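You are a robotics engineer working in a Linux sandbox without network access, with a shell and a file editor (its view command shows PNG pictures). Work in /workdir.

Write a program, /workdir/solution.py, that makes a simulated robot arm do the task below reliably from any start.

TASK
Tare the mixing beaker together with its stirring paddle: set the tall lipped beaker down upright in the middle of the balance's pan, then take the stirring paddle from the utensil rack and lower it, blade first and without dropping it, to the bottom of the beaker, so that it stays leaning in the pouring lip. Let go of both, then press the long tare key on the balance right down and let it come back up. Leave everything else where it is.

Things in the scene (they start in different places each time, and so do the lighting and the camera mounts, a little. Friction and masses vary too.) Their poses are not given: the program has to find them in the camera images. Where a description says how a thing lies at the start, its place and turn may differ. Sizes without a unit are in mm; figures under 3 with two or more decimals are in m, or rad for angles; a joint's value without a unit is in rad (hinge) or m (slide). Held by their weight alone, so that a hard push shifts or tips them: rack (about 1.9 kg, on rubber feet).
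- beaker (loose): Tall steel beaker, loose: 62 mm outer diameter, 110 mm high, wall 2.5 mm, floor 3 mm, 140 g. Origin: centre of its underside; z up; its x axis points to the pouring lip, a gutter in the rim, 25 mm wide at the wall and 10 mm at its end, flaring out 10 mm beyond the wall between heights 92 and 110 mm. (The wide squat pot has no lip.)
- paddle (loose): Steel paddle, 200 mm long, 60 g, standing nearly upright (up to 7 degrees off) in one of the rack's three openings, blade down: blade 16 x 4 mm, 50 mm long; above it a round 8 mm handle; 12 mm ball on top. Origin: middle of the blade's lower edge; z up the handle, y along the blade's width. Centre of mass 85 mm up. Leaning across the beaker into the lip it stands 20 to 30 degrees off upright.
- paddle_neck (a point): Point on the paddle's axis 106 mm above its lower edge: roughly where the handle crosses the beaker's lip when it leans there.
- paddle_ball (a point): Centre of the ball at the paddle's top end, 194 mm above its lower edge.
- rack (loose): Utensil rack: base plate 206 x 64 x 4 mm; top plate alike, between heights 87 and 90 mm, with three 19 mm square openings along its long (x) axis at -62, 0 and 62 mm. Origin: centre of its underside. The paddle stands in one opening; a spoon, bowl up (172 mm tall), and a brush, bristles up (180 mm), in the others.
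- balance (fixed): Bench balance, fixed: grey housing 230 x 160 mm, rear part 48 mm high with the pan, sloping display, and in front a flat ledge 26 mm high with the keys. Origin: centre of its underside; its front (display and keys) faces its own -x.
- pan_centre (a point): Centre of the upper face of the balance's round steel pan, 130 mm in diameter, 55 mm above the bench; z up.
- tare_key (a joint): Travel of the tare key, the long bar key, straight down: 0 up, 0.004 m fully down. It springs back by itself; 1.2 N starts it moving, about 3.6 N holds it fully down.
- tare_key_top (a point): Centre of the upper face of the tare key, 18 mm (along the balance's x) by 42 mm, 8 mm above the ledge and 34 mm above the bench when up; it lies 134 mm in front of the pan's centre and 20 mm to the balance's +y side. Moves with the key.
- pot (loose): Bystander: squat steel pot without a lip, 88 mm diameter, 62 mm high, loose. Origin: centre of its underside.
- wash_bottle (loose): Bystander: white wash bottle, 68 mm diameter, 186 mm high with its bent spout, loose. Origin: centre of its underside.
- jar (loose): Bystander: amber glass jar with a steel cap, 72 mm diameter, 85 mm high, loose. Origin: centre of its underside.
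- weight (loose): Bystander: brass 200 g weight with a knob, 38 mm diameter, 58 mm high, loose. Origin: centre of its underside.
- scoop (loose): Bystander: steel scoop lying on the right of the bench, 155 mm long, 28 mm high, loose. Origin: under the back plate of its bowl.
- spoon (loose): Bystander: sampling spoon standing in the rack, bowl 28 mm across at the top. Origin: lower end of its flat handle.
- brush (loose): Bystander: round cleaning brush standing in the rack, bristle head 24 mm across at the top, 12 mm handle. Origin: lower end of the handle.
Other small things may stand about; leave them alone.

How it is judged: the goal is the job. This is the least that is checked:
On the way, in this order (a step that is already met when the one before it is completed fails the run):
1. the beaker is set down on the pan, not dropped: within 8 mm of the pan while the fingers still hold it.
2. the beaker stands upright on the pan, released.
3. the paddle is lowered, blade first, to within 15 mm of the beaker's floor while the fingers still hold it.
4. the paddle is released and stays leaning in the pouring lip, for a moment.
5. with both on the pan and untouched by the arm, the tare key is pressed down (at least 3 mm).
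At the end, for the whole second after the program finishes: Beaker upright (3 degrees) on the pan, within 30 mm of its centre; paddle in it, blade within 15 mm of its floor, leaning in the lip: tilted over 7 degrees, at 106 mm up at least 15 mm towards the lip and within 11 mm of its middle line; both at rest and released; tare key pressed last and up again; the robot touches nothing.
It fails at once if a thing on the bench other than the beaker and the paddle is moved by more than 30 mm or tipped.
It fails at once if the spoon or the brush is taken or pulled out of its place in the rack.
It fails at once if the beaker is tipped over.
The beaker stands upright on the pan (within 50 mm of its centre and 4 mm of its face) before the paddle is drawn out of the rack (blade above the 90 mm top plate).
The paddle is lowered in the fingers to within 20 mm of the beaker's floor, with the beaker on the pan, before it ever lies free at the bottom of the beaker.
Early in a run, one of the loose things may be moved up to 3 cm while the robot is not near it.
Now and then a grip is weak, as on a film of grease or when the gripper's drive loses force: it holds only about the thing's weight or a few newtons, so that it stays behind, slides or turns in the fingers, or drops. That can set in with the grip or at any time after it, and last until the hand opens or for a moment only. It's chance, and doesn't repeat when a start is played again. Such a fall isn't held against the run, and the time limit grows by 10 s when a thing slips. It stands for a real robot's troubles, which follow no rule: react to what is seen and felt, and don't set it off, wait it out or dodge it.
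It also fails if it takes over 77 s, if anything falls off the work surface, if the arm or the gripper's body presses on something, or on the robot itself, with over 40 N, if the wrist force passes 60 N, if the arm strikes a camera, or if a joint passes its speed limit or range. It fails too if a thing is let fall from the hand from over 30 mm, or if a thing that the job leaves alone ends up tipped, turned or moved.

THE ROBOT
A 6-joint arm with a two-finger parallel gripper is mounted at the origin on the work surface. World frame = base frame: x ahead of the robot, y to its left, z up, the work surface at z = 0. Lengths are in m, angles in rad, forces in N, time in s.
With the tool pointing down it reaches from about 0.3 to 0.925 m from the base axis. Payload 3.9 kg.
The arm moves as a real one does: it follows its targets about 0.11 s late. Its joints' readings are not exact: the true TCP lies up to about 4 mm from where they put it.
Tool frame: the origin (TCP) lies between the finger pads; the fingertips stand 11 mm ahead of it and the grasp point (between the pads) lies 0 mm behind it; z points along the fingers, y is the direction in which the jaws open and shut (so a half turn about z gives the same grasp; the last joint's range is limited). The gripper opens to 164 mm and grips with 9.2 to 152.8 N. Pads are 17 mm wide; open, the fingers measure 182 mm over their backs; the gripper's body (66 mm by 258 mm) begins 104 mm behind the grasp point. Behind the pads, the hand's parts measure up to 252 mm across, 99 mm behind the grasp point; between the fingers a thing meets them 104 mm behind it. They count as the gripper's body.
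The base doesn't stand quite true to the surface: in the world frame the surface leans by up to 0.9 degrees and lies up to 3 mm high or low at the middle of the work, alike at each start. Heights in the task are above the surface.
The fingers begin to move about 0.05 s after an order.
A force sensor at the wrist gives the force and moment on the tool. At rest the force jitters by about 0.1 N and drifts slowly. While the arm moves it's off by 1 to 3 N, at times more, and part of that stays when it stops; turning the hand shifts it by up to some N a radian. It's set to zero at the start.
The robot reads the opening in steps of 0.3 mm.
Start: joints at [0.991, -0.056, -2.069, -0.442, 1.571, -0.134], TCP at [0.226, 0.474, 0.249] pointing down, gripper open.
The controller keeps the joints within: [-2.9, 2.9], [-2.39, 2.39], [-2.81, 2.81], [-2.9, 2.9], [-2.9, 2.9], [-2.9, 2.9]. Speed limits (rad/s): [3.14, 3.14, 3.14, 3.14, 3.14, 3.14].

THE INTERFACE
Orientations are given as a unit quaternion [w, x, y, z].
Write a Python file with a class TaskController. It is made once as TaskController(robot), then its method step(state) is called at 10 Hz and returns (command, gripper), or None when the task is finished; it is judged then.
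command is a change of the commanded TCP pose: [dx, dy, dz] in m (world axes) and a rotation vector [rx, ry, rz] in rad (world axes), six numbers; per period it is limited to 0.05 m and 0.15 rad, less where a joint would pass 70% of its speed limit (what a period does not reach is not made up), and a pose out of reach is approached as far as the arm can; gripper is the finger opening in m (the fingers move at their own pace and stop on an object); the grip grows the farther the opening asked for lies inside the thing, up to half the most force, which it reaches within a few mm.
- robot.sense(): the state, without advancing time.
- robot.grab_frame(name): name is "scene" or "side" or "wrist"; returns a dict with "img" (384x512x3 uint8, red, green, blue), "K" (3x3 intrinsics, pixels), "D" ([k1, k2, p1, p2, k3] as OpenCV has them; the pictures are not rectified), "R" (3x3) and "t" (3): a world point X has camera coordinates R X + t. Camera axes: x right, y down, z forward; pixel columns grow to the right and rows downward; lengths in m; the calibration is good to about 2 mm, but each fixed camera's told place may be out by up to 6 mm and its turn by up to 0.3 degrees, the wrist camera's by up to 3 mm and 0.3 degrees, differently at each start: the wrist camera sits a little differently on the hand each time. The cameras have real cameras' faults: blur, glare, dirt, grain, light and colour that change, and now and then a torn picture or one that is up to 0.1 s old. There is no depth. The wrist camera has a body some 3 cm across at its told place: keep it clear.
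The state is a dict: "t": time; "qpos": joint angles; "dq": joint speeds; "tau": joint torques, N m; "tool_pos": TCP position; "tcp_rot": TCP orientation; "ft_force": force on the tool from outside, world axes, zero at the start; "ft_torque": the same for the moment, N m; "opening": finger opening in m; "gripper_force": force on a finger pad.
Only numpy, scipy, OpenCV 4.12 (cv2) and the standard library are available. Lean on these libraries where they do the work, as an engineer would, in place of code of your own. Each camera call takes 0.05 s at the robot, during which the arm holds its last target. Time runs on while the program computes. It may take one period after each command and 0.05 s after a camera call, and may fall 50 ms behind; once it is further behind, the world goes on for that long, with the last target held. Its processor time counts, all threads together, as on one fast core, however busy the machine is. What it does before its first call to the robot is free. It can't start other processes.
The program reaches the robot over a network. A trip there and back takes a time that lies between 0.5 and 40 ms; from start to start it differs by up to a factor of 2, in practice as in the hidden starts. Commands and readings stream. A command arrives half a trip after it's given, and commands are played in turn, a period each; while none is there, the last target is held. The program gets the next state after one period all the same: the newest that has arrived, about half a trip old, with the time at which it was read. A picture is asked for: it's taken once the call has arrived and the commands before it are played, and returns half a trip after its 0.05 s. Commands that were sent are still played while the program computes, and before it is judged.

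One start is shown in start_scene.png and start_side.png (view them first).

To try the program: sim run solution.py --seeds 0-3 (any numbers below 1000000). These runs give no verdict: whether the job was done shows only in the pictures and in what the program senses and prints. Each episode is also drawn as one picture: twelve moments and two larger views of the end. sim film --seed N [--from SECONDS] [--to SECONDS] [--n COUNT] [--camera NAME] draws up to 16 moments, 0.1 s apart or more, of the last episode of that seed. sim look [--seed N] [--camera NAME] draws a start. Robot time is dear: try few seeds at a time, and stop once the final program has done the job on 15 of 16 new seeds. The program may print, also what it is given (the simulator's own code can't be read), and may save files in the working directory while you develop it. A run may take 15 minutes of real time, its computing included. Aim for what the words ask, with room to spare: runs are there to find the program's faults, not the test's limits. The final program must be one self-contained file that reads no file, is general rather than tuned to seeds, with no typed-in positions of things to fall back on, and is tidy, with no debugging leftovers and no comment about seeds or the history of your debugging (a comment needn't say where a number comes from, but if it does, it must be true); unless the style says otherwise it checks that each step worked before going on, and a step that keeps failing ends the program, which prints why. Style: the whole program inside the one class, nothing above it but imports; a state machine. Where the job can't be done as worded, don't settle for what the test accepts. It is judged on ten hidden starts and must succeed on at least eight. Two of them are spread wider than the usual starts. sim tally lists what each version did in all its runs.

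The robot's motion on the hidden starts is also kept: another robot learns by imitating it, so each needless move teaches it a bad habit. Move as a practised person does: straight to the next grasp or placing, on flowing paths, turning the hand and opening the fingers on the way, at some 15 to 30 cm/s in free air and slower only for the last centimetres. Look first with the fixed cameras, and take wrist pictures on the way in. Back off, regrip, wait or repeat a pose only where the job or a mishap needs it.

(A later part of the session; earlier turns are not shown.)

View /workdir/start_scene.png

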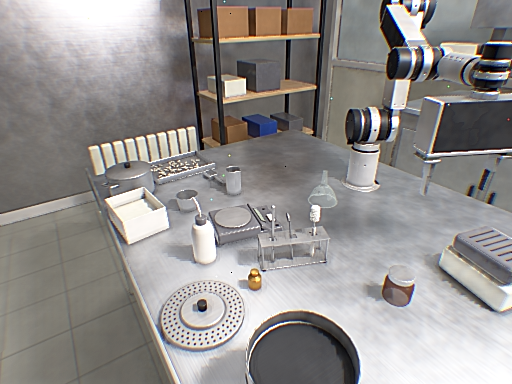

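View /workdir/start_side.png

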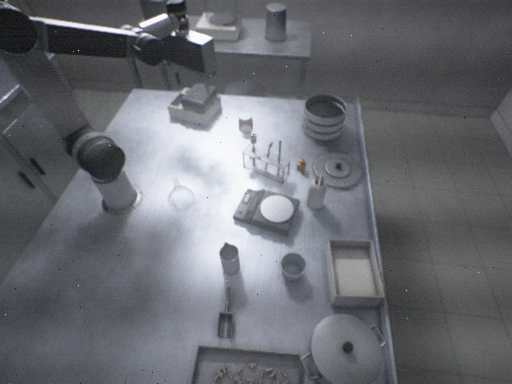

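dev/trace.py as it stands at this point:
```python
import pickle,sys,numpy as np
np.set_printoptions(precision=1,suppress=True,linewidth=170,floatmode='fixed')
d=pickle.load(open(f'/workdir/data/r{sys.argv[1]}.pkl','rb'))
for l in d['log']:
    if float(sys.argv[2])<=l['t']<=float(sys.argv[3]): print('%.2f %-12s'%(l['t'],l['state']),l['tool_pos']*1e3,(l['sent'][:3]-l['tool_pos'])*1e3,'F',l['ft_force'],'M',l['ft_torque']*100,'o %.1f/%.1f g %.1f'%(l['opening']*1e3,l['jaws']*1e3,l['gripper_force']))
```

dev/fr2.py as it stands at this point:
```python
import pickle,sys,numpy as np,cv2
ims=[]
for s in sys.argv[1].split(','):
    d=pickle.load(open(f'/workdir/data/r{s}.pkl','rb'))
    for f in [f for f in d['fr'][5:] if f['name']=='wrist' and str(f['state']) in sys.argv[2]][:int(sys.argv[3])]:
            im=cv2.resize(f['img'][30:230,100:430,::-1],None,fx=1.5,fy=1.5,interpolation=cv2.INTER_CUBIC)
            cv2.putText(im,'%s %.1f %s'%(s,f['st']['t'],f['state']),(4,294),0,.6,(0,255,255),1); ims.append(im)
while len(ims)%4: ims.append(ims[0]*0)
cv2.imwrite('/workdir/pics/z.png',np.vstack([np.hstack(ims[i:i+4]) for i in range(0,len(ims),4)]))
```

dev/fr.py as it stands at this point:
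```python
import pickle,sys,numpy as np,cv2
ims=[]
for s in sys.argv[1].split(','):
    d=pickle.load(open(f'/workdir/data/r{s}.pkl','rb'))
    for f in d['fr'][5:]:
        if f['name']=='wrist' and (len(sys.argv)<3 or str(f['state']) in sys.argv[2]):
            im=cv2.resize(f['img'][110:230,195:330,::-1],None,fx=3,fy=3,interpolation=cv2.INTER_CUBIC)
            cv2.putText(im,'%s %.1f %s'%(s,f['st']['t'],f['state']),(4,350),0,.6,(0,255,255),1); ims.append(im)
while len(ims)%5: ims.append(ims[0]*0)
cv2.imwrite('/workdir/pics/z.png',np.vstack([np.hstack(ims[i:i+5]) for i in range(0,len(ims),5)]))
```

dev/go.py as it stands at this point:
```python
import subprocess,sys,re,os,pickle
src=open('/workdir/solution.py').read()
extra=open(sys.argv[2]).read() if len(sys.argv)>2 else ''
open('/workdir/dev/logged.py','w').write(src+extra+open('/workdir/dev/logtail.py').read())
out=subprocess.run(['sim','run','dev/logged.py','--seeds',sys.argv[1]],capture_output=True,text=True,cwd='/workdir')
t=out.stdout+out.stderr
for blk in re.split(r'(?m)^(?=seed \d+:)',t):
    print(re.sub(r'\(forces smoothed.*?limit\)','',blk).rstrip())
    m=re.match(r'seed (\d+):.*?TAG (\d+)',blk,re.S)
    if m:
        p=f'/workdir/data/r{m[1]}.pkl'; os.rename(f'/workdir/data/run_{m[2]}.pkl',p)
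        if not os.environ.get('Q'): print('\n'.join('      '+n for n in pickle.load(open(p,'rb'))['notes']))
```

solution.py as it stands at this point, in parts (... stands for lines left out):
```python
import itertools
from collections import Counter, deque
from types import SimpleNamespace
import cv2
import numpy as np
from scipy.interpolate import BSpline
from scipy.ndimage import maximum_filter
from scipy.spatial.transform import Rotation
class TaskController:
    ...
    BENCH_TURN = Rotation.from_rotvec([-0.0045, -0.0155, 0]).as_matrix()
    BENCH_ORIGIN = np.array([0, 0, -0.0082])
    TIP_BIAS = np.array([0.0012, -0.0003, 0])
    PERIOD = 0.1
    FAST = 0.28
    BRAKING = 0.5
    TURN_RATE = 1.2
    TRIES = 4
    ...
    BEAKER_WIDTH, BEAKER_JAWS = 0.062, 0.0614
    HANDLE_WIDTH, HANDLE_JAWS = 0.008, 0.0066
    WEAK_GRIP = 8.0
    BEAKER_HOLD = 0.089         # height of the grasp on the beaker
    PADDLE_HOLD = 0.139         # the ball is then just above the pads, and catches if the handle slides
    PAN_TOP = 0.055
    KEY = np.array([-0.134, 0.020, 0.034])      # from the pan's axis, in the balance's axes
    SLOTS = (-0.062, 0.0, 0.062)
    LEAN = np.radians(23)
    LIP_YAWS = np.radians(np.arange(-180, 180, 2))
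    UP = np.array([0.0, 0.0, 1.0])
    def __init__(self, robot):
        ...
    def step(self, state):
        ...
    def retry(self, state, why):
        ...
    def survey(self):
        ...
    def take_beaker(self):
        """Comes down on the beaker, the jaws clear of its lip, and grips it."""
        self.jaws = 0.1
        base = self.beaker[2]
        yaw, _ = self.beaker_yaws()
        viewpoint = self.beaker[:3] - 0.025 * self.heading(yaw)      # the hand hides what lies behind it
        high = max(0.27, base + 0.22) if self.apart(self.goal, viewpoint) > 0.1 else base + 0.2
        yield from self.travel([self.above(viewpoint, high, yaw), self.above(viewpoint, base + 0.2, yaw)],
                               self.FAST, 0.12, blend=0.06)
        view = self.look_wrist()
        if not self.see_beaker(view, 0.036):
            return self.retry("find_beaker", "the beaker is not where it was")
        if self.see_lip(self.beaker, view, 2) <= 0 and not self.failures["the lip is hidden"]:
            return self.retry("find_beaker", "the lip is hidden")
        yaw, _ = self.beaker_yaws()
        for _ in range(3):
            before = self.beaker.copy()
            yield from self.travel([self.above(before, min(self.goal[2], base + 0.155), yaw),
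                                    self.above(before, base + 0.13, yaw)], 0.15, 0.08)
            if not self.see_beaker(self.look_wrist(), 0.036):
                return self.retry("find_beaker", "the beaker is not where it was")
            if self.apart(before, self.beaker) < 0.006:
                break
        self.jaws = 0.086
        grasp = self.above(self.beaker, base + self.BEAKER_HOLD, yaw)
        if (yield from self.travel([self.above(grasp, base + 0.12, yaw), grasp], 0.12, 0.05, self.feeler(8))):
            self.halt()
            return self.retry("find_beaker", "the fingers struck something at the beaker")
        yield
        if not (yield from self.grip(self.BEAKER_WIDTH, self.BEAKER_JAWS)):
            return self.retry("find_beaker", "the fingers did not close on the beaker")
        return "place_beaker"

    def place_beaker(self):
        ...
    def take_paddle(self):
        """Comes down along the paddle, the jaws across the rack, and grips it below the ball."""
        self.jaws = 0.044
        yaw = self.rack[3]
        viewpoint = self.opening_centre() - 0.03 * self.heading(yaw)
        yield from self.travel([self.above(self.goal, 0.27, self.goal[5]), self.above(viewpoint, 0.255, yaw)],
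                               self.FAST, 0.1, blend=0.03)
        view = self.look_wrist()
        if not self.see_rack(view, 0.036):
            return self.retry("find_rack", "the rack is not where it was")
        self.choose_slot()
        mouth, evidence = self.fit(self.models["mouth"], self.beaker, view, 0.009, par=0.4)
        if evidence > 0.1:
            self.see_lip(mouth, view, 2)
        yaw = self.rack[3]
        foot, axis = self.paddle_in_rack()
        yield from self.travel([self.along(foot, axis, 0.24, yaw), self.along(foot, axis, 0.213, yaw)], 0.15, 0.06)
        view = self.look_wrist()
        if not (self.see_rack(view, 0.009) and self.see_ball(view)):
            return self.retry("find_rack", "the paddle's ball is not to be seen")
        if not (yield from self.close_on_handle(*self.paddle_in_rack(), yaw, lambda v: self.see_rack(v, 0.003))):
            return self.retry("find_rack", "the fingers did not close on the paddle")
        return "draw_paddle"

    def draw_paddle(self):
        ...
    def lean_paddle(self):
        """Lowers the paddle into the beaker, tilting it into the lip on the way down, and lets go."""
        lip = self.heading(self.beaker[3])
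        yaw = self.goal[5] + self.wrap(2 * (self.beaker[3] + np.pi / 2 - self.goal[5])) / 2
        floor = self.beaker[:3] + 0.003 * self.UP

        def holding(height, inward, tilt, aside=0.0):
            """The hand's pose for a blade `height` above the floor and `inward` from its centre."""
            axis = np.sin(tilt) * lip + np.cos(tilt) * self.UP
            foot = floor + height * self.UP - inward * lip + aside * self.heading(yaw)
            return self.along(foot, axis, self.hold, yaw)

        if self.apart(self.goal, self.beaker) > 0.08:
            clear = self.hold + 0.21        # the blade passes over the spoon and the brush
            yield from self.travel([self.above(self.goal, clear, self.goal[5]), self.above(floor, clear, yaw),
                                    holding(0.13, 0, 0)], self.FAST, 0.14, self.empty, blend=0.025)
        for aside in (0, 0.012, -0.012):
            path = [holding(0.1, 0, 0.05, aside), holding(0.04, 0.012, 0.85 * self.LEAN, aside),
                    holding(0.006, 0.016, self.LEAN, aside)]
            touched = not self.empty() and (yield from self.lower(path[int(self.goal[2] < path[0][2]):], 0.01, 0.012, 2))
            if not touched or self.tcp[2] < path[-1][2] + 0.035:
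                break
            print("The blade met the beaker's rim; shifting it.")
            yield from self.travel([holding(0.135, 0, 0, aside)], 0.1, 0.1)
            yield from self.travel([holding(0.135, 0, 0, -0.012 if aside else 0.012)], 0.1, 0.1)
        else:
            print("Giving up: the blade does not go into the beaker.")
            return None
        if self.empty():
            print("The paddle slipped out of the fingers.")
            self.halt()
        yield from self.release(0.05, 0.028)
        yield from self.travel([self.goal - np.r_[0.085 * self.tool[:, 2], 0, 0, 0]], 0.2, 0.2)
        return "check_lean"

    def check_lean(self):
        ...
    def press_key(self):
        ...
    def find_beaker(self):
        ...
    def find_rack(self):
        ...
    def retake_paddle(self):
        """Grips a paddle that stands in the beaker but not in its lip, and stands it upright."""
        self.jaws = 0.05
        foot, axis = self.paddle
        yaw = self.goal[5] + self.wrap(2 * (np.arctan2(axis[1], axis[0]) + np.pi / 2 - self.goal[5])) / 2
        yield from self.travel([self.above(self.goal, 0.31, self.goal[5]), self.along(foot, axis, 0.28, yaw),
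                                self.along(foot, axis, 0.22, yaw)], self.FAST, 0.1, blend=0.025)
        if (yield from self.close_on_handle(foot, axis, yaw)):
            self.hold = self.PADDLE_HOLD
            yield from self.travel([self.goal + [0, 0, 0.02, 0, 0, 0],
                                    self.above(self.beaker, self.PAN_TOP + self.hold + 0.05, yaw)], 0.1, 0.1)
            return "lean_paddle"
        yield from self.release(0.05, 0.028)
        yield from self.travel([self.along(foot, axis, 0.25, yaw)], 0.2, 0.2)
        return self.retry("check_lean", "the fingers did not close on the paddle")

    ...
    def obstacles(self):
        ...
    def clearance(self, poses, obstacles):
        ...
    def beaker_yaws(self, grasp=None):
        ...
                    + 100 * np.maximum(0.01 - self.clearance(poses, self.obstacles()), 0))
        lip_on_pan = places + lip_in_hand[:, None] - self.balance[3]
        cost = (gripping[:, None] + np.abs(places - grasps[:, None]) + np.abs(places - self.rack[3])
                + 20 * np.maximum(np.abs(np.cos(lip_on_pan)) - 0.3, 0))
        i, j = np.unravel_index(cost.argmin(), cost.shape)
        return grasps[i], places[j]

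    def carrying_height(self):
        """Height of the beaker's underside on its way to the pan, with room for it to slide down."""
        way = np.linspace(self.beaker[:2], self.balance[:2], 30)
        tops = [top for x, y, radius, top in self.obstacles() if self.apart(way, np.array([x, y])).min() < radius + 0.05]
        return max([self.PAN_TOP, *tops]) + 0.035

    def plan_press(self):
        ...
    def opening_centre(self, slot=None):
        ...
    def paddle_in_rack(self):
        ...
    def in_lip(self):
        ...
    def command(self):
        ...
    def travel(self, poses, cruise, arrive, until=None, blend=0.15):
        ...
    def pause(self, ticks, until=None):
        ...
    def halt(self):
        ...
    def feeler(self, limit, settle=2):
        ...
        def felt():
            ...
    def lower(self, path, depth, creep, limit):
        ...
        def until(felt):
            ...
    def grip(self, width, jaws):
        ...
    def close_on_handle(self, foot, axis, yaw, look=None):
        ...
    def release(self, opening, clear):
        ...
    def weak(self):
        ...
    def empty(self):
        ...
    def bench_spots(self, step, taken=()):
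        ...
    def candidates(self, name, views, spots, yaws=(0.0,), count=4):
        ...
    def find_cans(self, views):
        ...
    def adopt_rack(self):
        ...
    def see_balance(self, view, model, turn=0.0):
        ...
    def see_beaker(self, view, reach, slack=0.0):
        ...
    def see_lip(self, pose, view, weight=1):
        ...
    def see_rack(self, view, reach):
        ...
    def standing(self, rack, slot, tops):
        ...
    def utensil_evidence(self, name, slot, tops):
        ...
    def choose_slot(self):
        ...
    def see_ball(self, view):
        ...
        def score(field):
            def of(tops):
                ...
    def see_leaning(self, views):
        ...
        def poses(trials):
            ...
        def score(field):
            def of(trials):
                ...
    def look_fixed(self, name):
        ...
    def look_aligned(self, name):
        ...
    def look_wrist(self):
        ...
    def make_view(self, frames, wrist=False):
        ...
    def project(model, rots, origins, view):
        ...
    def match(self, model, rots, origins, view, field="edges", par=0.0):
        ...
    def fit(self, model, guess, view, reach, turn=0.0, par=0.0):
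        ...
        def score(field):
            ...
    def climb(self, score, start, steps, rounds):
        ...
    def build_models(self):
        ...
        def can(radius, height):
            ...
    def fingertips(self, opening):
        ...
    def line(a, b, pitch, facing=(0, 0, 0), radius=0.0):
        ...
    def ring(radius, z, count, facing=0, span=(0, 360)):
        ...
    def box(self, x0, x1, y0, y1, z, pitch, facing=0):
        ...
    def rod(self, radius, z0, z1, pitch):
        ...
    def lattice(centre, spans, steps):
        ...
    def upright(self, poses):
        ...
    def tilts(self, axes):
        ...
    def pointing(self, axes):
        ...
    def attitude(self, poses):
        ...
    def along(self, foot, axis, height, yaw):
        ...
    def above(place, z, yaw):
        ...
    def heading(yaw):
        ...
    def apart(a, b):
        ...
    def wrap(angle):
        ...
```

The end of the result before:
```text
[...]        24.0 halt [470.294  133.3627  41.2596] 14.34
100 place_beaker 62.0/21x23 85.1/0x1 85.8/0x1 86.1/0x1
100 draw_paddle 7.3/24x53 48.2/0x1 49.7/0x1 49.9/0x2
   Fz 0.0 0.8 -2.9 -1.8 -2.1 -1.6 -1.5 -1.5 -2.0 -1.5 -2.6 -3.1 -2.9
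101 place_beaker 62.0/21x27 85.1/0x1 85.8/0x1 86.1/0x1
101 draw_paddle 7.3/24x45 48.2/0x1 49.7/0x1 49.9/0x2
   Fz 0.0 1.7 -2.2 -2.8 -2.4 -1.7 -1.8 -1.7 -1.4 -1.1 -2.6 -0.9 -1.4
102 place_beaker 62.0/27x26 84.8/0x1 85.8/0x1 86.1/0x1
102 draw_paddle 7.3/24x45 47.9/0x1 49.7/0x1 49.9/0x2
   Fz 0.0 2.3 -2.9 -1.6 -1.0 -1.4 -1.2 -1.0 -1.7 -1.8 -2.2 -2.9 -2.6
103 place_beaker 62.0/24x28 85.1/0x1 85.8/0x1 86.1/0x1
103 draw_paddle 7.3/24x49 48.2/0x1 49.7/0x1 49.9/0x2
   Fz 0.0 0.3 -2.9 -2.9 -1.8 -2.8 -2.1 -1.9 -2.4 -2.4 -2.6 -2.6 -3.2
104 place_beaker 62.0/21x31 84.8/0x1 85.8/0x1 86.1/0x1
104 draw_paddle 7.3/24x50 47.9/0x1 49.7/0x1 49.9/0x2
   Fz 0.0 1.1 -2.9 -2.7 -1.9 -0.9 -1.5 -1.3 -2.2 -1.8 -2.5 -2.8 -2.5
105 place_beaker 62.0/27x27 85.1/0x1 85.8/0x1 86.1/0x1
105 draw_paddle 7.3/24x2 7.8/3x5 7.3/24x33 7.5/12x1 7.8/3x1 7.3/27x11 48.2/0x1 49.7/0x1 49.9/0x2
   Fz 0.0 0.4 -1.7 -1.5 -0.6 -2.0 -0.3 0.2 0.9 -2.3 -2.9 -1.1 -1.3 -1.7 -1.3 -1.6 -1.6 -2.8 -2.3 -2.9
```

```bash
cd /workdir; python3 dev/trace.py 105 17.5 20.5; python3 dev/trace.py 104 7.6 8.9;  python3 dev/fr2.py 100,101,102,103,104,105 None 1; cp pics/z.png pics/z2.png; python3 dev/fr.py 100,104,105 take_beaker; ls -t pics | head -8
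```

View /workdir/pics/z2.png

View /workdir/pics/z.png

```text
17.56 lean_paddle  [ 496.9 -127.3  351.1] [21.8 50.2 -1.4] F [ 3.4 -2.8  0.2] M [ 5.0 11.7 -6.1] o 7.3/6.6 g 26.2
17.66 lean_paddle  [ 507.4 -102.5  350.8] [22.1 50.2 -1.2] F [ 3.6 -2.6 -1.0] M [ 5.0 11.5 -6.1] o 7.3/6.6 g 26.2
17.76 lean_paddle  [518.2 -77.9 350.9] [22.1 50.2 -1.2] F [ 2.8 -1.5 -0.9] M [ 4.5  9.7 -6.6] o 7.3/6.6 g 26.2
17.86 lean_paddle  [529.1 -53.3 350.9] [22.1 50.3 -1.2] F [ 2.8 -1.3 -0.6] M [ 4.5 11.7 -6.5] o 7.3/6.6 g 26.2
17.96 lean_paddle  [539.9 -28.7 350.9] [22.1 50.3 -1.3] F [ 2.6 -1.8 -0.5] M [ 5.0  9.9 -6.9] o 7.3/6.6 g 26.2
18.06 lean_paddle  [550.8  -4.1 351.0] [22.1 50.4 -1.3] F [ 1.7 -2.8 -1.2] M [ 4.6 11.1 -7.0] o 7.3/6.6 g 26.2
18.16 lean_paddle  [561.6  20.5 351.0] [21.9 49.9 -1.3] F [ 1.1 -2.0 -0.6] M [ 4.9 10.8 -7.5] o 7.3/6.6 g 26.2
18.26 lean_paddle  [572.4  45.0 351.0] [20.6 47.0 -3.7] F [ 2.7 -2.9 -0.2] M [ 5.0 10.0 -7.2] o 7.3/6.6 g 26.2
18.36 lean_paddle  [582.9  68.7 350.6] [ 16.6  38.1 -10.7] F [ 2.9 -2.2  0.6] M [ 9.6  7.3 -6.7] o 7.3/6.6 g 26.2
18.46 lean_paddle  [592.1  89.6 347.9] [ 10.2  25.4 -19.7] F [ 4.0 -1.2  1.1] M [18.9  3.3 -6.5] o 7.3/6.6 g 26.2
18.56 lean_paddle  [598.8 104.6 340.7] [  3.5  14.2 -26.5] F [ 3.2 -1.4 -0.1] M [18.7  2.2 -7.0] o 7.3/6.6 g 26.2
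18.66 lean_paddle  [602.5 113.6 330.0] [ -1.3   9.0 -29.2] F [ 3.2 -1.6  0.1] M [15.8  1.8 -5.2] o 7.5/6.6 g 13.5
18.76 lean_paddle  [602.9 118.4 316.4] [ -2.9   8.4 -28.9] F [ 3.0 -0.9 -0.1] M [ 9.0  7.6 -5.8] o 7.8/6.6 g 6.0
18.86 lean_paddle  [602.1 122.4 303.0] [ -3.4   9.0 -28.5] F [ 3.2 -1.3 -0.4] M [17.0 13.7 -4.1] o 7.3/6.6 g 28.0
18.96 lean_paddle  [601.0 126.7 289.7] [ -3.7   9.4 -28.3] F [ 2.4 -2.0 -0.8] M [27.6 17.6 -4.7] o 7.3/6.6 g 28.4
19.06 lean_paddle  [599.7 131.3 276.6] [ -3.7   9.4 -28.3] F [ 3.1 -0.7 -1.2] M [39.7 22.2 -2.0] o 7.3/6.6 g 28.4
19.16 lean_paddle  [598.4 136.0 263.4] [ -3.5   8.5 -28.5] F [ 1.8 -1.7 -2.1] M [53.4 26.1 -2.5] o 7.3/6.6 g 28.4
19.26 lean_paddle  [597.1 140.5 250.3] [ -3.2   7.2 -28.8] F [ 0.9 -0.3 -1.7] M [66.9 30.0 -0.5] o 7.3/6.6 g 28.3
19.36 lean_paddle  [596.0 144.5 236.9] [ -2.7   5.6 -27.8] F [ 2.5 -1.1 -2.0] M [78.9 35.0 -0.6] o 7.3/6.6 g 28.3
19.46 lean_paddle  [595.0 147.8 223.6] [ -2.2   3.8 -24.2] F [ 1.7 -0.6 -2.5] M [88.5 38.2  0.2] o 7.3/6.6 g 28.3
19.56 lean_paddle  [594.2 150.2 211.4] [ -1.6   2.0 -17.5] F [ 2.1 -0.6 -2.1] M [98.1 40.1  0.7] o 7.3/6.6 g 28.3
19.66 lean_paddle  [593.5 151.7 201.7] [ -0.9   0.8 -10.2] F [ 1.3  0.7 -3.1] M [104.3  43.5   0.7] o 7.3/6.6 g 28.2
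19.76 lean_paddle  [593.1 152.4 195.6] [-0.5  0.0 -5.3] F [ 1.5  1.0 -2.6] M [104.5  43.9   2.3] o 7.3/6.6 g 28.2
19.86 lean_paddle  [593.1 152.7 192.7] [-0.5 -0.2 -3.5] F [ 1.6  0.8 -1.9] M [98.1 43.8  1.7] o 7.3/6.6 g 28.2
19.96 lean_paddle  [593.6 152.9 192.0] [0.0 0.0 0.0] F [-0.0  2.2  5.1] M [ 62.8  94.9 -22.9] o 7.3/50.0 g 27.9
20.06 lean_paddle  [593.6 153.0 191.5] [-0.1 -0.1  0.5] F [ 2.9  1.2 -0.5] M [95.9 32.5  7.7] o 10.5/50.0 g 0.0
20.16 lean_paddle  [593.1 152.8 191.2] [0.5 0.1 0.8] F [ 2.0  0.3 -0.8] M [90.7 40.2  2.2] o 23.3/50.0 g 0.0
20.26 lean_paddle  [593.4 152.9 191.6] [-0.4  2.1  5.6] F [ 2.1  0.4 -0.8] M [91.1 37.3  2.6] o 38.2/50.0 g 0.0
20.36 lean_paddle  [593.2 153.3 192.5] [-1.5  6.0 15.2] F [ 2.1 -0.4 -1.9] M [90.8 39.8  2.4] o 48.2/50.0 g 0.0
20.46 lean_paddle  [592.6 155.5 197.8] [-2.7 10.2 25.5] F [ 2.1  0.2 -2.1] M [92.2 39.5  0.8] o 49.7/50.0 g 0.0
7.71 place_beaker [694.5  34.8 178.3] [15.6 13.9 -9.5] F [-0.3 -1.4 -1.0] M [-7.0 13.0 -0.3] o 62.0/61.4 g 23.5
7.81 place_beaker [702.6  42.3 175.5] [ 10.3   8.2 -15.9] F [ 0.9  1.4 -0.4] M [ 6.3 -4.2 -0.4] o 62.0/61.4 g 23.5
7.91 place_beaker [708.5  47.9 169.1] [  5.6   3.4 -16.3] F [ 1.4  0.9 -0.8] M [10.2 -4.0  0.0] o 62.0/61.4 g 23.5
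8.01 place_beaker [712.0  50.3 160.8] [  2.5   1.1 -11.8] F [-0.0  0.5 -2.4] M [3.8 4.1 0.0] o 62.0/61.4 g 23.5
8.11 place_beaker [714.4  51.3 154.8] [ 0.1  0.2 -7.6] F [-0.1 -0.3 -1.7] M [ 1.1 -2.5 -0.2] o 62.0/61.4 g 23.5
8.21 place_beaker [714.9  51.6 150.5] [-0.4 -0.1 -4.1] F [ 0.3 -0.0 -1.8] M [-0.6  3.1 -0.4] o 62.0/61.4 g 23.5
8.31 place_beaker [715.0  51.7 148.3] [-0.5 -0.2 -2.7] F [-0.3 -0.0 -1.9] M [-0.4  4.8 -0.3] o 62.0/61.4 g 23.5
8.41 place_beaker [715.0  51.7 147.3] [-0.5 -0.2 -2.5] F [-0.1 -0.2 -1.7] M [-1.7  5.3 -0.6] o 62.0/61.4 g 23.5
8.51 place_beaker [714.9  51.8 146.5] [-0.4 -0.3 -2.5] F [-0.2 -0.3 -1.5] M [-1.5  4.6 -0.3] o 62.0/61.4 g 23.5
8.61 place_beaker [714.9  51.8 145.6] [-0.4 -0.3 -2.4] F [ 0.1 -0.2 -1.4] M [-1.3  4.3 -0.8] o 62.0/61.4 g 23.5
8.71 place_beaker [714.8  51.8 144.7] [0.0 0.0 0.0] F [-1.9 -0.1  1.7] M [ 0.4 41.3 -0.4] o 62.0/86.0 g 23.2
8.81 place_beaker [715.0  51.9 144.6] [-0.2 -0.1  0.1] F [-0.3 -0.0 -0.4] M [-0.8  8.7  0.3] o 64.3/86.0 g 0.0
z.png
z2.png
film_51_105.png
film_51_104.png
film_51_103.png
film_51_102.png
film_51_101.png
film_51_100.png
```

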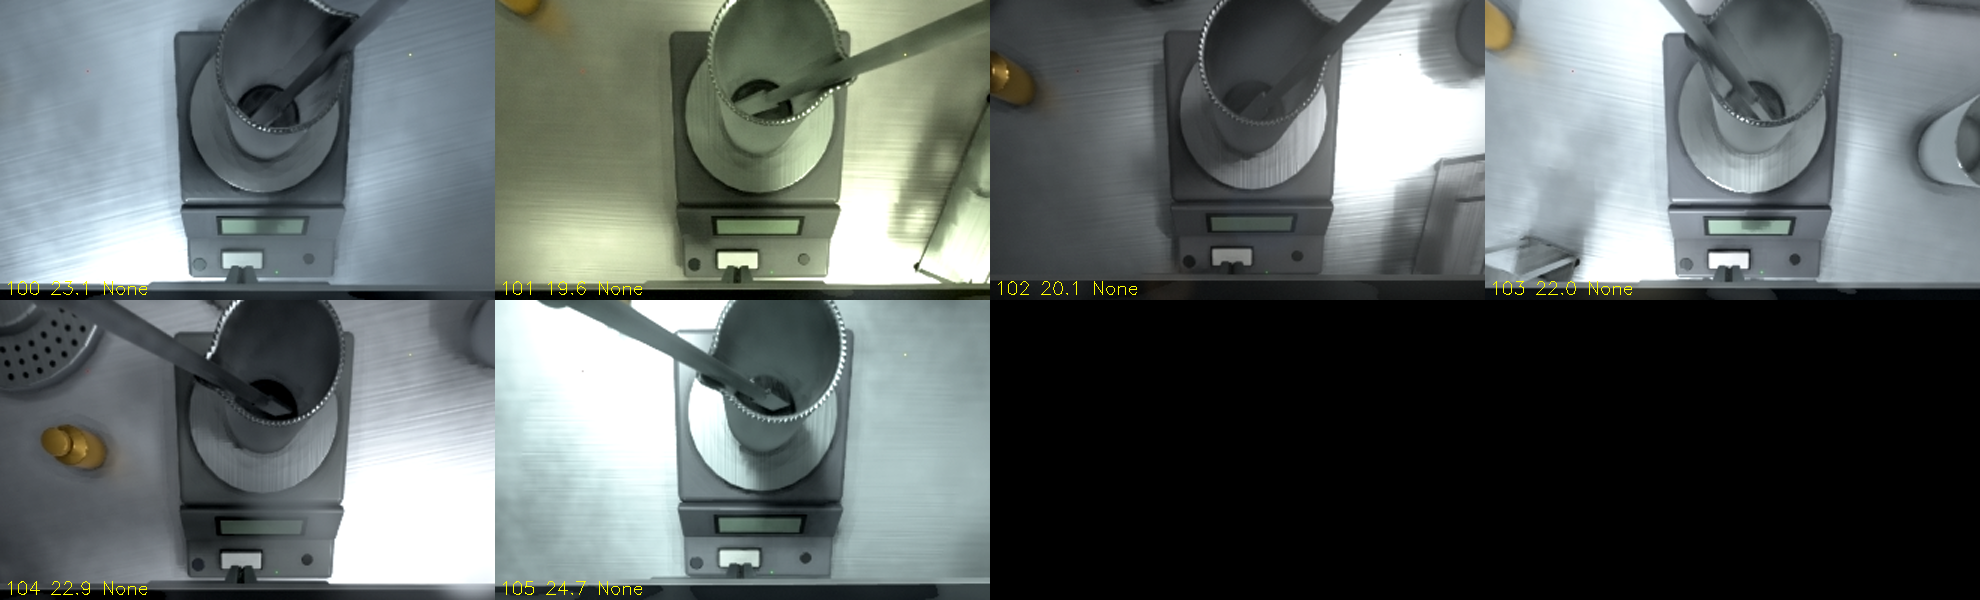

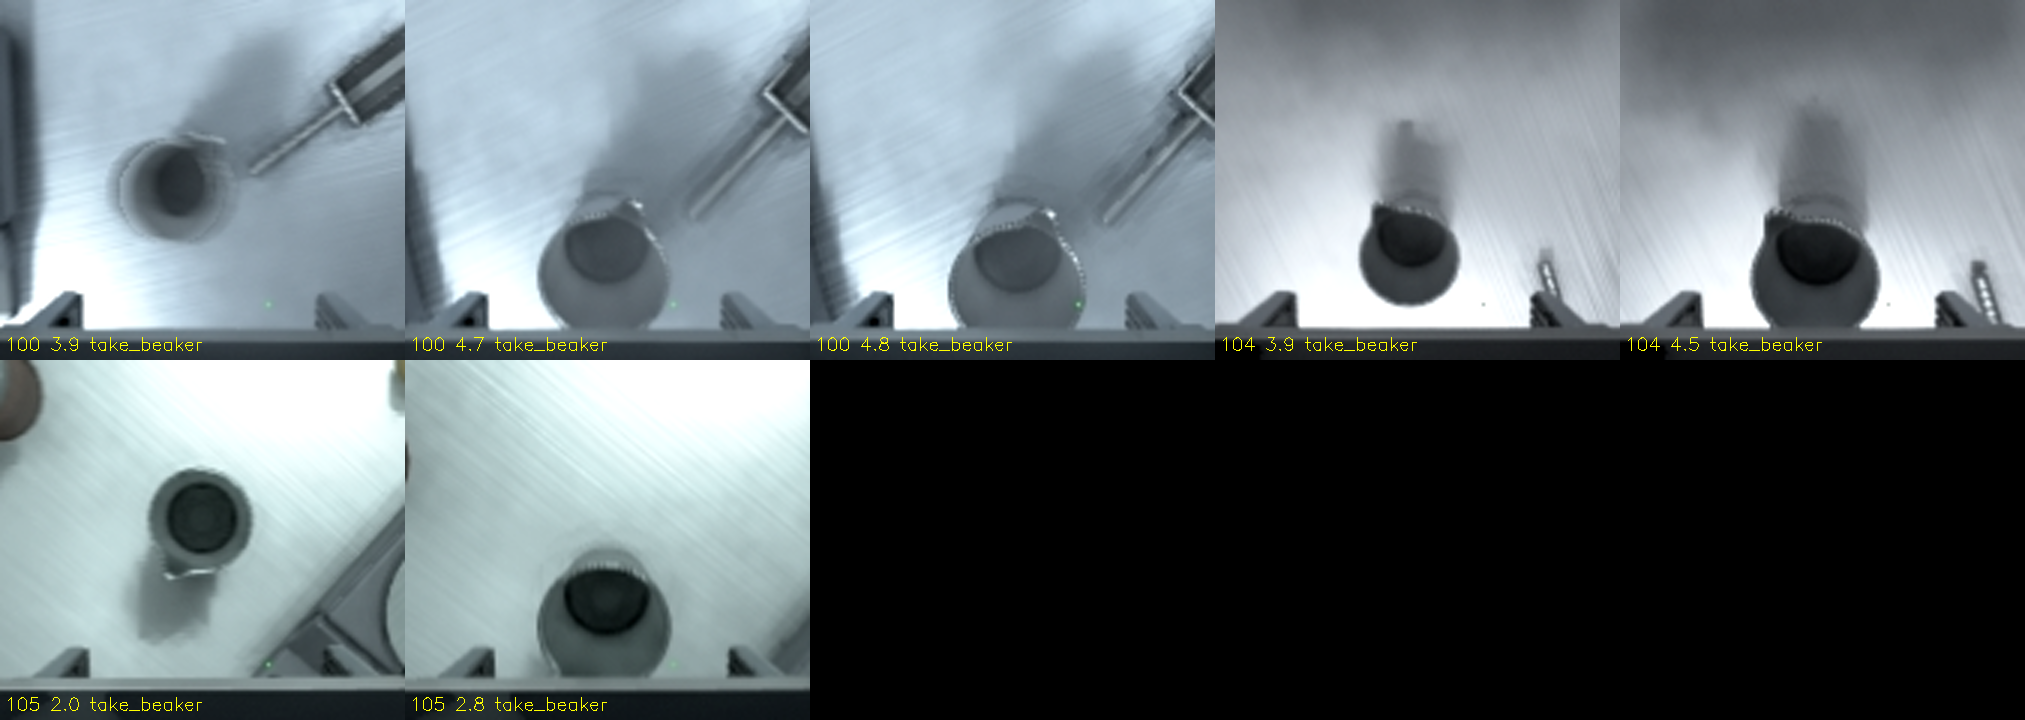

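```bash
cd /workdir; python3 - <<'E'
s=open('solution.py').read()
def rep(a,b):
    global s
    assert s.count(a)==1,a
    s=s.replace(a,b)
rep('''            if not self.see_beaker(self.look_wrist(), 0.036):
                return self.retry("find_beaker", "the beaker is not where it was")
''','''            view = self.look_wrist()
            if not self.see_beaker(view, 0.036):
                return self.retry("find_beaker", "the beaker is not where it was")
            self.see_lip(self.beaker, view)
''')
rep('''        mouth, evidence = self.fit(self.models["mouth"], self.beaker, view, 0.009, par=0.4)
        if evidence > 0.1:
            self.see_lip(mouth, view, 2)
''','')
rep('''        view = self.look_wrist()
        if not self.see_rack(view, 0.036):''','''        if not self.see_rack(self.look_wrist(), 0.036):''')
a=s.index('        lip = self.heading(self.beaker[3])\n        yaw = self.goal[5] + self.wrap'); b=s.index('        for aside in')
s=s[:a]+'''        yaw = self.jaws_along(self.beaker[3])
        floor = self.beaker[:3] + 0.003 * self.UP

        def holding(height, inward, tilt, aside=0.0):
            """The hand's pose for a blade `height` above the floor and `inward` from its centre."""
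            lip = self.heading(self.beaker[3])
            foot = floor + height * self.UP - inward * lip + aside * self.heading(yaw)
            return self.along(foot, np.sin(tilt) * lip + np.cos(tilt) * self.UP, self.hold, yaw)

        if self.apart(self.goal, self.beaker) > 0.08:
            clear = self.hold + 0.21        # the blade passes over the spoon and the brush
            yield from self.travel([self.above(self.goal, clear, self.goal[5]), self.above(floor, clear, yaw),
                                    holding(0.125, 0, 0)], self.FAST, 0.1, self.empty, blend=0.025)
            view = self.look_wrist()
            mouth, evidence = self.fit(self.models["mouth"], self.beaker, view, 0.012, par=0.4)
            if evidence > 0.05:
                self.see_lip(mouth, view, 3)
'''+s[b:]
rep("holding(0.006, 0.016, self.LEAN, aside)","holding(0.008, 0.016, self.LEAN, aside)")
rep("0.01, 0.012, 2))","0.012, 0.012, 2))")
rep("yaw = self.goal[5] + self.wrap(2 * (np.arctan2(axis[1], axis[0]) + np.pi / 2 - self.goal[5])) / 2","yaw = self.jaws_along(np.arctan2(axis[1], axis[0]))")
rep('''    def carrying_height(self):''','''    def jaws_along(self, direction):
        """The nearest yaw in which the jaws open along a direction."""
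        return self.goal[5] + self.wrap(2 * (direction + np.pi / 2 - self.goal[5])) / 2

    def carrying_height(self):''')
open('solution.py','w').write(s)
E
cat > dev/x_inj.py <<'E'

_B0=TaskController
class TaskController(_B0):
    # beaker hangs 12 mm lower than believed; draw 3.3 mm off; first lean 80 degrees off the lip
    def take_beaker(self):
        self.BEAKER_HOLD=.101; r=yield from super().take_beaker(); self.BEAKER_HOLD=.089; return r
    def draw_paddle(self):
        self.rack=self.rack+np.r_[.003*self.heading(self.rack[3]+np.pi/2),0]
        return (yield from super().draw_paddle())
    def lean_paddle(self):
        first=not hasattr(self,'_once'); self._once=1
        if first:
            true=self.beaker[3]; self.beaker[3]+=1.4*np.sign(np.sin(true)); self.see_lip=lambda *a:0
        r=yield from super().lean_paddle()
        if first: self.beaker[3]=true
        return r
E
cat > dev/x_inj2.py <<'E'

_B0=TaskController
class TaskController(_B0):
    # rack believed 28 mm off; blade sent on to the rim
    def take_paddle(self):
        if not hasattr(self,'_o'): self._o=1; self.rack=self.rack+[.02,-.02,0,0]
        return (yield from super().take_paddle())
    def lean_paddle(self):
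        true=self.beaker.copy(); self.beaker[:3]+=.028*self.heading(self.jaws_along(self.beaker[3]))
        r=yield from super().lean_paddle()
        self.beaker=true
        return r
E
F='press \[|mount|TAG|drawn'; python3 dev/go.py 101-102 dev/x_inj.py | grep -v -E "$F";  python3 dev/go.py 105 dev/x_inj2.py | grep -v -E "$F"
```

```text

seed 101: ran (40.74 s, 0.57 s of it while the program computed)
  peaks : {'wrist_N': 31.3, 'joint_speed': 0.52}
  printed:
    The blade caught under the rack's plate; shifting it.
    The blade caught under the rack's plate; shifting it.
    The paddle does not lean in the lip; going on with retake_paddle.
    The paddle is not in the beaker; going on with find_rack.
    The paddle's ball is not to be seen; going on with find_rack.
    The paddle is not in the rack; going on with find_rack.
    The paddle's ball is not to be seen; going on with find_rack.
    The paddle is not in the rack; going on with find_rack.
    The paddle's ball is not to be seen; going on with find_rack.
    Giving up after 4 tries: the paddle's ball is not to be seen.
        0.0 lip -124 0.4319
        0.0 lip -124 0.1305
        0.0 survey [0.628  0.048  0.     0.0697] [ 0.5     0.348   0.     -2.1642] [ 0.573  -0.2     0.     -0.1921] -0.062
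        0.0 == take_beaker
        1.8 beaker True [ 0.5002  0.35    0.     -2.1642] 0.4409
        1.8 lip -128 0.8381
        2.4 beaker True [ 0.4997  0.3508  0.     -2.234 ] 0.3502
        2.4 lip -128 -0
        3.4 == place_beaker
        5.0 balance [0.629  0.0527 0.     0.0697] 0.146
        5.5 halt [630.8742  52.7246 155.8215] 27.9
        6.0 beaker True [ 0.6309  0.0527  0.055  -1.7908] 0.2819
        6.0 == take_paddle
        7.4 rack True [ 0.5743 -0.1945  0.     -0.2196] 0.1899 hole [ 513.7387 -180.9952]
        7.4 slot -0.062 [0. 0.] [ 0.86 -0.24 -0.68] [-0.35 -0.48  0.25]
        7.8 rack True [ 0.5733 -0.1952  0.     -0.2221] 0.2885 hole [ 512.7726 -181.594 ]
        7.8 ball True -0.062 [0.5 2. ] 0.7686 0.7005
        8.8 rack True [ 0.5748 -0.1952  0.     -0.2321] 0.2932 hole [ 514.4122 -180.9899]
        9.3 == draw_paddle
       10.2 halt [ 512.571  -177.1438  177.9164] -14.76
       11.2 halt [ 512.7447 -175.6102  177.6191] -14.7
       12.6 == lean_paddle
       16.1 halt [592.9276  54.9154 189.5789] 4.345
       16.9 == check_lean
       18.8 balance [0.63   0.0532 0.     0.0597] 0.4042
       18.8 leaning 1 0.3759 foot [-6.5419 24.6668  4.    ] neck [  2.0216 -18.8695 100.2666] tilt 24.75
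       19.2 balance [0.63   0.0537 0.     0.0647] 0.3605
       19.2 beaker True [ 0.6309  0.0527  0.055  -1.7908] 0.1866
       19.2 leaning 3 0.6622 foot [ 1.7081 19.8515  4.    ] neck [  5.6903 -20.8479 101.7942] tilt 22.69
       19.2 RETRY the paddle does not lean in the lip
       19.2 == retake_paddle
       23.4 == lean_paddle
       25.7 halt [634.895   91.3312 186.7374] 4.1
       26.5 == check_lean
       29.4 balance [0.6305 0.0532 0.     0.0622] 0.5221
       29.4 leaning 1 0.04234 foot [18.9593 16.0248  4.    ] neck [  3.4079 -21.3907 101.9502] tilt 22.47
       29.8 balance [0.6307 0.0535 0.     0.0622] 0.5221
       29.8 beaker False [ 0.6309  0.0527  0.055  -1.7908] -0.1724
       29.8 leaning 3 0.05217 foot [-18.5736  18.9016   4.    ] neck [-22.6992  -2.645  107.705 ] tilt 11.94
       29.8 RETRY the paddle is not in the beaker
       29.8 == find_rack
       32.1 rack True [ 0.5729 -0.1961  0.     -0.2396] 0.3285 hole [ 512.7109 -181.3682]
       32.1 slot 0 [18. 12.] [ 0.04  0.3  -0.78] [-0.21 -0.28  0.68]
       32.1 ball True 0 [16.5 12.5] 0.4974 0.4886
       32.1 == take_paddle
       32.4 rack True [ 0.5734 -0.1956  0.     -0.2296] 0.3295 hole [ 573.44   -195.5804]
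       32.4 slot 0 [18. 12.] [-0.11  0.45 -0.86] [-0.23 -0.23  0.98]
       33.1 rack True [ 0.5737 -0.1963  0.     -0.2246] 0.3097 hole [ 573.69   -196.3304]
       33.1 ball False 0 [18. 12.] 0.09843 0.01342
       33.1 RETRY the paddle's ball is not to be seen
       33.1 == find_rack
       34.0 rack True [ 0.5742 -0.1958  0.     -0.2346] 0.3196 hole [ 574.19   -195.8304]
       34.0 slot -0.062 [0. 6.] [ 0.08  0.02 -0.79] [-0.12 -0.41  0.6 ]
       34.0 ball False -0.062 [0. 6.] 0.1163 0.1444
       34.0 RETRY the paddle is not in the rack
       34.4 rack True [ 0.5734 -0.1956  0.     -0.2346] 0.359 hole [ 513.1381 -181.1695]
       34.4 slot 0 [18. 10.] [ 0.16  0.23 -0.74] [ 0.13 -0.4   0.8 ]
       34.4 ball True 0 [17.75  9.25] 0.5245 0.451
       34.4 == take_paddle
       34.7 rack True [ 0.5734 -0.1956  0.     -0.2346] 0.3282 hole [ 573.44   -195.5804]
       34.7 slot 0 [18. 10.] [ 0.01  0.31 -0.87] [ 0.11 -0.37  1.1 ]
       35.3 rack True [ 0.5739 -0.1961  0.     -0.2296] 0.2642 hole [ 573.94   -196.0804]
       35.3 ball False 0 [18. 10.] 0.09893 -0.001564
       35.3 RETRY the paddle's ball is not to be seen
       35.3 == find_rack
       36.2 rack True [ 0.5742 -0.1958  0.     -0.2321] 0.3203 hole [ 574.19   -195.8304]
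       36.2 slot -0.062 [ 2. -2.] [ 0.14  0.12 -0.8 ] [-0.13 -0.4   0.8 ]
       36.2 ball False -0.062 [ 2. -2.] 0.1424 0.1724
       36.2 RETRY the paddle is not in the rack
       36.5 rack True [ 0.5734 -0.1956  0.     -0.2321] 0.3656 hole [ 513.1022 -181.3203]
       36.5 slot 0 [18.  8.] [ 0.18  0.32 -0.74] [ 0.08 -0.34  0.82]
       36.5 ball True 0 [17.5   7.75] 0.575 0.4826
       36.5 == take_paddle
       36.9 rack True [ 0.5732 -0.1956  0.     -0.2346] 0.3237 hole [ 573.19   -195.5804]
       36.9 slot 0 [18.  8.] [ 0.01  0.42 -0.8 ] [ 0.13 -0.31  1.05]
       37.6 rack True [ 0.5742 -0.1961  0.     -0.2296] 0.272 hole [ 574.19   -196.0804]
       37.6 ball False 0 [18.  8.] 0.1432 0.002133
       37.6 RETRY the paddle's ball is not to be seen
       37.6 == find_rack
       38.4 rack True [ 0.5747 -0.1958  0.     -0.2296] 0.3108 hole [ 574.69   -195.8304]
       38.4 slot 0 [16. 10.] [ 0.19  0.24 -0.76] [-0.17 -0.38  0.85]
       38.4 ball True 0 [16.5 10.5] 0.4843 0.4456
       38.4 == take_paddle
       38.7 rack True [ 0.5737 -0.1956  0.     -0.2321] 0.3383 hole [ 573.69   -195.5804]
       38.7 slot 0 [16. 10.] [ 0.06  0.2  -0.85] [-0.16 -0.36  1.05]
       39.2 rack True [ 0.5744 -0.1961  0.     -0.2271] 0.2502 hole [ 574.44   -196.0804]
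       39.2 ball False 0 [16. 10.] 0.1051 -0.03725
       39.2 RETRY the paddle's ball is not to be seen
       39.2 == None
seed 102: ran (33.39 s, 0.33 s of it while the program computed)
  peaks : {'wrist_N': 31.19, 'joint_speed': 0.47}
  printed:
    The grip on the paddle gave way; going on with find_rack.
    The paddle does not lean in the lip; going on with retake_paddle.
    Done: beaker and paddle are on the pan and the tare key has been pressed.
2 run
        0.0 lip -44 0.7522
        0.0 lip -42 0.1303
        0.0 survey [ 0.668  -0.038   0.     -0.1047] [ 0.552  0.234  0.    -0.733] [ 0.512  -0.249   0.     -0.2271] 0
        0.0 == take_beaker
        2.1 beaker True [ 0.5307  0.2318  0.     -0.733 ] 0.3894
        2.1 lip -40 0.8021
        2.7 beaker True [ 0.5305  0.2328  0.     -0.6981] 0.2118
        2.7 lip -40 0.4711
        3.7 == place_beaker
        5.2 balance [ 0.6675 -0.031   0.     -0.1047] 0.2057
        5.7 halt [669.3178 -31.6273 156.105 ] 25.53
        6.2 beaker True [ 0.6693 -0.0316  0.055  -1.3761] 0.1642
        6.2 == take_paddle
        7.5 rack True [ 0.5115 -0.243   0.     -0.2271] 0.1749 hole [ 511.5 -243. ]
        7.5 slot 0 [0. 0.] [-0.01  0.22 -0.54] [ 0.61 -0.48 -0.7 ]
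        8.0 rack True [ 0.5115 -0.2442  0.     -0.2096] 0.2483 hole [ 511.5  -244.25]
        8.0 ball True 0 [-1.5  1. ] 0.6156 0.5337
        8.9 rack True [ 0.5115 -0.2435  0.     -0.2121] 0.232 hole [ 511.5 -243.5]
        9.5 == draw_paddle
        9.9 halt [ 510.9008 -242.2239  146.9845] -0.5682
        9.9 RETRY the grip on the paddle gave way
        9.9 == find_rack
       11.0 rack True [ 0.5106 -0.2441  0.     -0.2146] 0.2921 hole [ 510.6315 -244.0672]
       11.0 slot 0 [2. 2.] [ 0.1   0.47 -0.06] [ 1.58 -0.63 -0.72]
       11.0 ball True 0 [1.5 1.5] 0.472 0.4922
       11.0 == take_paddle
       11.3 rack True [ 0.5119 -0.2441  0.     -0.2146] 0.3285 hole [ 511.8815 -244.0672]
       11.3 slot 0 [2. 2.] [0.13 0.72 0.13] [ 2.02 -0.69 -0.78]
       11.8 rack True [ 0.5111 -0.2441  0.     -0.2146] 0.2395 hole [ 511.1315 -244.0672]
       11.8 ball True 0 [1.75 1.75] 0.6192 0.5376
       12.8 rack True [ 0.5111 -0.2441  0.     -0.2096] 0.2257 hole [ 511.1315 -244.0672]
       13.4 == draw_paddle
       14.7 == lean_paddle
       18.1 halt [634.1264 -45.0715 188.8818] 6.517
       18.9 == check_lean
       20.4 balance [ 0.671  -0.0333  0.     -0.0922] 0.2924
       20.4 leaning 1 0.1793 foot [-16.8098  15.5461   4.    ] neck [ -5.9234 -20.8518 102.958 ] tilt 21
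       20.8 balance [ 0.671  -0.0325  0.     -0.0872] 0.327
       20.8 beaker True [ 0.6693 -0.0316  0.055  -1.3761] 0.1854
       20.8 leaning 3 0.3139 foot [-22.6964  16.707    4.    ] neck [ -8.5085 -20.     102.4241] tilt 21.79
       20.8 RETRY the paddle does not lean in the lip
       20.8 == retake_paddle
       24.9 == lean_paddle
       27.0 halt [677.2922 -68.9689 186.5574] 3.623
       27.8 == check_lean
       29.0 balance [ 0.6707 -0.0328  0.     -0.0897] 0.3548
       29.0 leaning 1 0.629 foot [ 3.1924 16.1882  4.    ] neck [ 32.5582   3.9144 105.1089] tilt 17.47
       29.0 == press_key
       31.2 halt [539.5033  -0.5419  41.2499] 11.16
       31.9 == None

seed 105: ran (44.18 s, 0.55 s of it while the program computed)
  peaks : {'wrist_N': 17.1, 'joint_speed': 0.39}
  printed:
    The paddle is not in the beaker; going on with find_rack.
    The fingers did not close on the paddle; going on with find_rack.
    The fingers did not close on the paddle; going on with find_rack.
    The fingers did not close on the paddle; going on with find_rack.
    Giving up after 4 tries: the fingers did not close on the paddle.
1 run
        0.0 lip -170 -0.02481
        0.0 lip -166 -0.06686
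        0.0 survey [0.598 0.106 0.    0.   ] [ 0.506   0.278   0.     -2.8972] [ 0.393  -0.228   0.      0.1571] 0.062
        0.0 == take_beaker
        2.2 beaker True [ 0.5233  0.3088  0.     -2.8972] 0.4727
        2.2 lip -170 0.1804
        2.9 beaker True [ 0.5223  0.308   0.     -2.9671] 0.3941
        2.9 lip -170 -0
        4.0 == place_beaker
        5.6 balance [0.6027 0.115  0.     0.    ] 0.2024
        6.7 halt [603.2398 115.3551 144.8749] 6.795
        7.3 beaker True [ 0.6032  0.1154  0.055  -4.4417] 0.2409
        7.3 == take_paddle
        9.0 rack True [ 0.399  -0.2177  0.      0.1146] 0.174 hole [ 460.5935 -210.6616]
        9.0 slot 0.062 [-2.  2.] [-0.04 -0.33  0.55] [ 0.26 -0.33 -0.26]
        9.5 rack True [ 0.3988 -0.2165  0.      0.0921] 0.1099 hole [ 460.4873 -210.7991]
        9.5 ball True 0.062 [-2.    1.25] 0.573 0.5454
       10.5 rack True [ 0.3983 -0.2137  0.      0.0596] 0.1306 hole [ 460.14   -210.0582]
       10.9 == draw_paddle
       12.2 == lean_paddle
       14.6 halt [630.9697 130.8198 302.0617] 22.31
       23.4 halt [620.1396 160.3749 186.007 ] -1.035
       24.2 == check_lean
       25.3 balance [0.6045 0.1158 0.     0.02  ] 0.4032
       25.3 leaning 1 0.1638 foot [ 17.7483 -12.7082   4.    ] neck [ 20.4192  11.8067 107.0916] tilt 13.45
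       25.6 balance [0.6045 0.1158 0.     0.0175] 0.3901
       25.6 beaker True [ 0.6032  0.1154  0.055  -4.4417] 0.3818
       25.6 leaning 3 -0.09182 foot [13.6517 -6.9015  4.    ] neck [ 17.1761  16.0969 107.415 ] tilt 12.68
       25.6 RETRY the paddle is not in the beaker
       25.6 == find_rack
       28.3 rack True [ 0.3983 -0.215   0.      0.0796] 0.4232 hole [ 460.0538 -210.0713]
       28.3 slot 0.062 [-12.   2.] [-0.08 -0.06  0.44] [ 1.14 -0.42  0.12]
       28.3 ball True 0.062 [-12.75   2.5 ] 0.5642 0.5214
       28.3 == take_paddle
       28.9 rack True [ 0.3985 -0.2152  0.      0.0821] 0.3153 hole [ 460.2913 -210.1668]
       28.9 slot 0.062 [-12.   2.] [-0.08 -0.25  0.08] [ 1.14 -0.66 -0.23]
       29.4 rack True [ 0.3985 -0.2162  0.      0.0921] 0.2239 hole [ 460.2373 -210.5491]
       29.4 ball True 0.062 [10.75  0.5 ] 0.6341 0.6024
       30.3 rack True [ 0.398  -0.2147  0.      0.0746] 0.1466 hole [ 459.8277 -210.1303]
       30.9 RETRY the fingers did not close on the paddle
       30.9 == find_rack
       32.3 rack True [ 0.3983 -0.2142  0.      0.0796] 0.3734 hole [ 460.0538 -209.3213]
       32.3 slot 0.062 [-12.   0.] [-0.09 -0.25  0.49] [ 0.77 -0.27  0.11]
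       32.3 ball True 0.062 [-12.     1.25] 0.5182 0.5083
       32.3 == take_paddle
       32.9 rack True [ 0.399  -0.2155  0.      0.0921] 0.3171 hole [ 460.7373 -209.7991]
       32.9 slot 0.062 [-12.   0.] [-0.09 -0.48  0.15] [ 0.77 -0.5  -0.18]
       33.3 rack True [ 0.3987 -0.215   0.      0.0771] 0.2206 hole [ 460.5659 -210.2258]
       33.3 ball True 0.062 [10.5  -1.25] 0.6233 0.5887
       34.3 rack True [ 0.398  -0.215   0.      0.0746] 0.1395 hole [ 459.8277 -210.3803]
       34.8 RETRY the fingers did not close on the paddle
       34.8 == find_rack
       36.2 rack True [ 0.398  -0.2142  0.      0.0771] 0.3567 hole [ 459.8159 -209.4758]
       36.2 slot 0.062 [-14.   2.] [-0.07 -0.28  0.5 ] [ 0.82 -0.2   0.09]
       36.2 ball True 0.062 [-13.     1.75] 0.5585 0.534
       36.2 == take_paddle
       36.9 rack True [ 0.3978 -0.2155  0.      0.0871] 0.3185 hole [ 459.5151 -210.1079]
       36.9 slot 0.062 [-14.   2.] [-0.07 -0.46  0.11] [ 0.82 -0.5  -0.22]
       37.3 rack True [ 0.3983 -0.2157  0.      0.0871] 0.2447 hole [ 460.0151 -210.3579]
       37.3 ball True 0.062 [9.75 0.25] 0.6109 0.5857
       38.2 rack True [ 0.3985 -0.2155  0.      0.0871] 0.1488 hole [ 460.2651 -210.1079]
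       38.8 RETRY the fingers did not close on the paddle
       38.8 == find_rack
       40.2 rack True [ 0.3983 -0.2147  0.      0.0871] 0.3575 hole [ 460.0151 -209.3579]
       40.2 slot 0.062 [-12.   2.] [-0.1  -0.35  0.47] [ 0.61 -0.3   0.06]
       40.2 ball True 0.062 [-12.75   2.  ] 0.54 0.5125
       40.2 == take_paddle
       40.8 rack True [ 0.398  -0.2152  0.      0.0871] 0.3192 hole [ 459.7651 -209.8579]
       40.8 slot 0.062 [-12.   2.] [-0.1 -0.5  0.1] [ 0.61 -0.53 -0.22]
       41.2 rack True [ 0.398  -0.2162  0.      0.0896] 0.2427 hole [ 459.7514 -210.7035]
       41.2 ball True 0.062 [10.75 -0.25] 0.5584 0.5197
       42.2 rack True [ 0.398  -0.2152  0.      0.0796] 0.1445 hole [ 459.8038 -210.3213]
       42.7 RETRY the fingers did not close on the paddle
       42.7 == None
```

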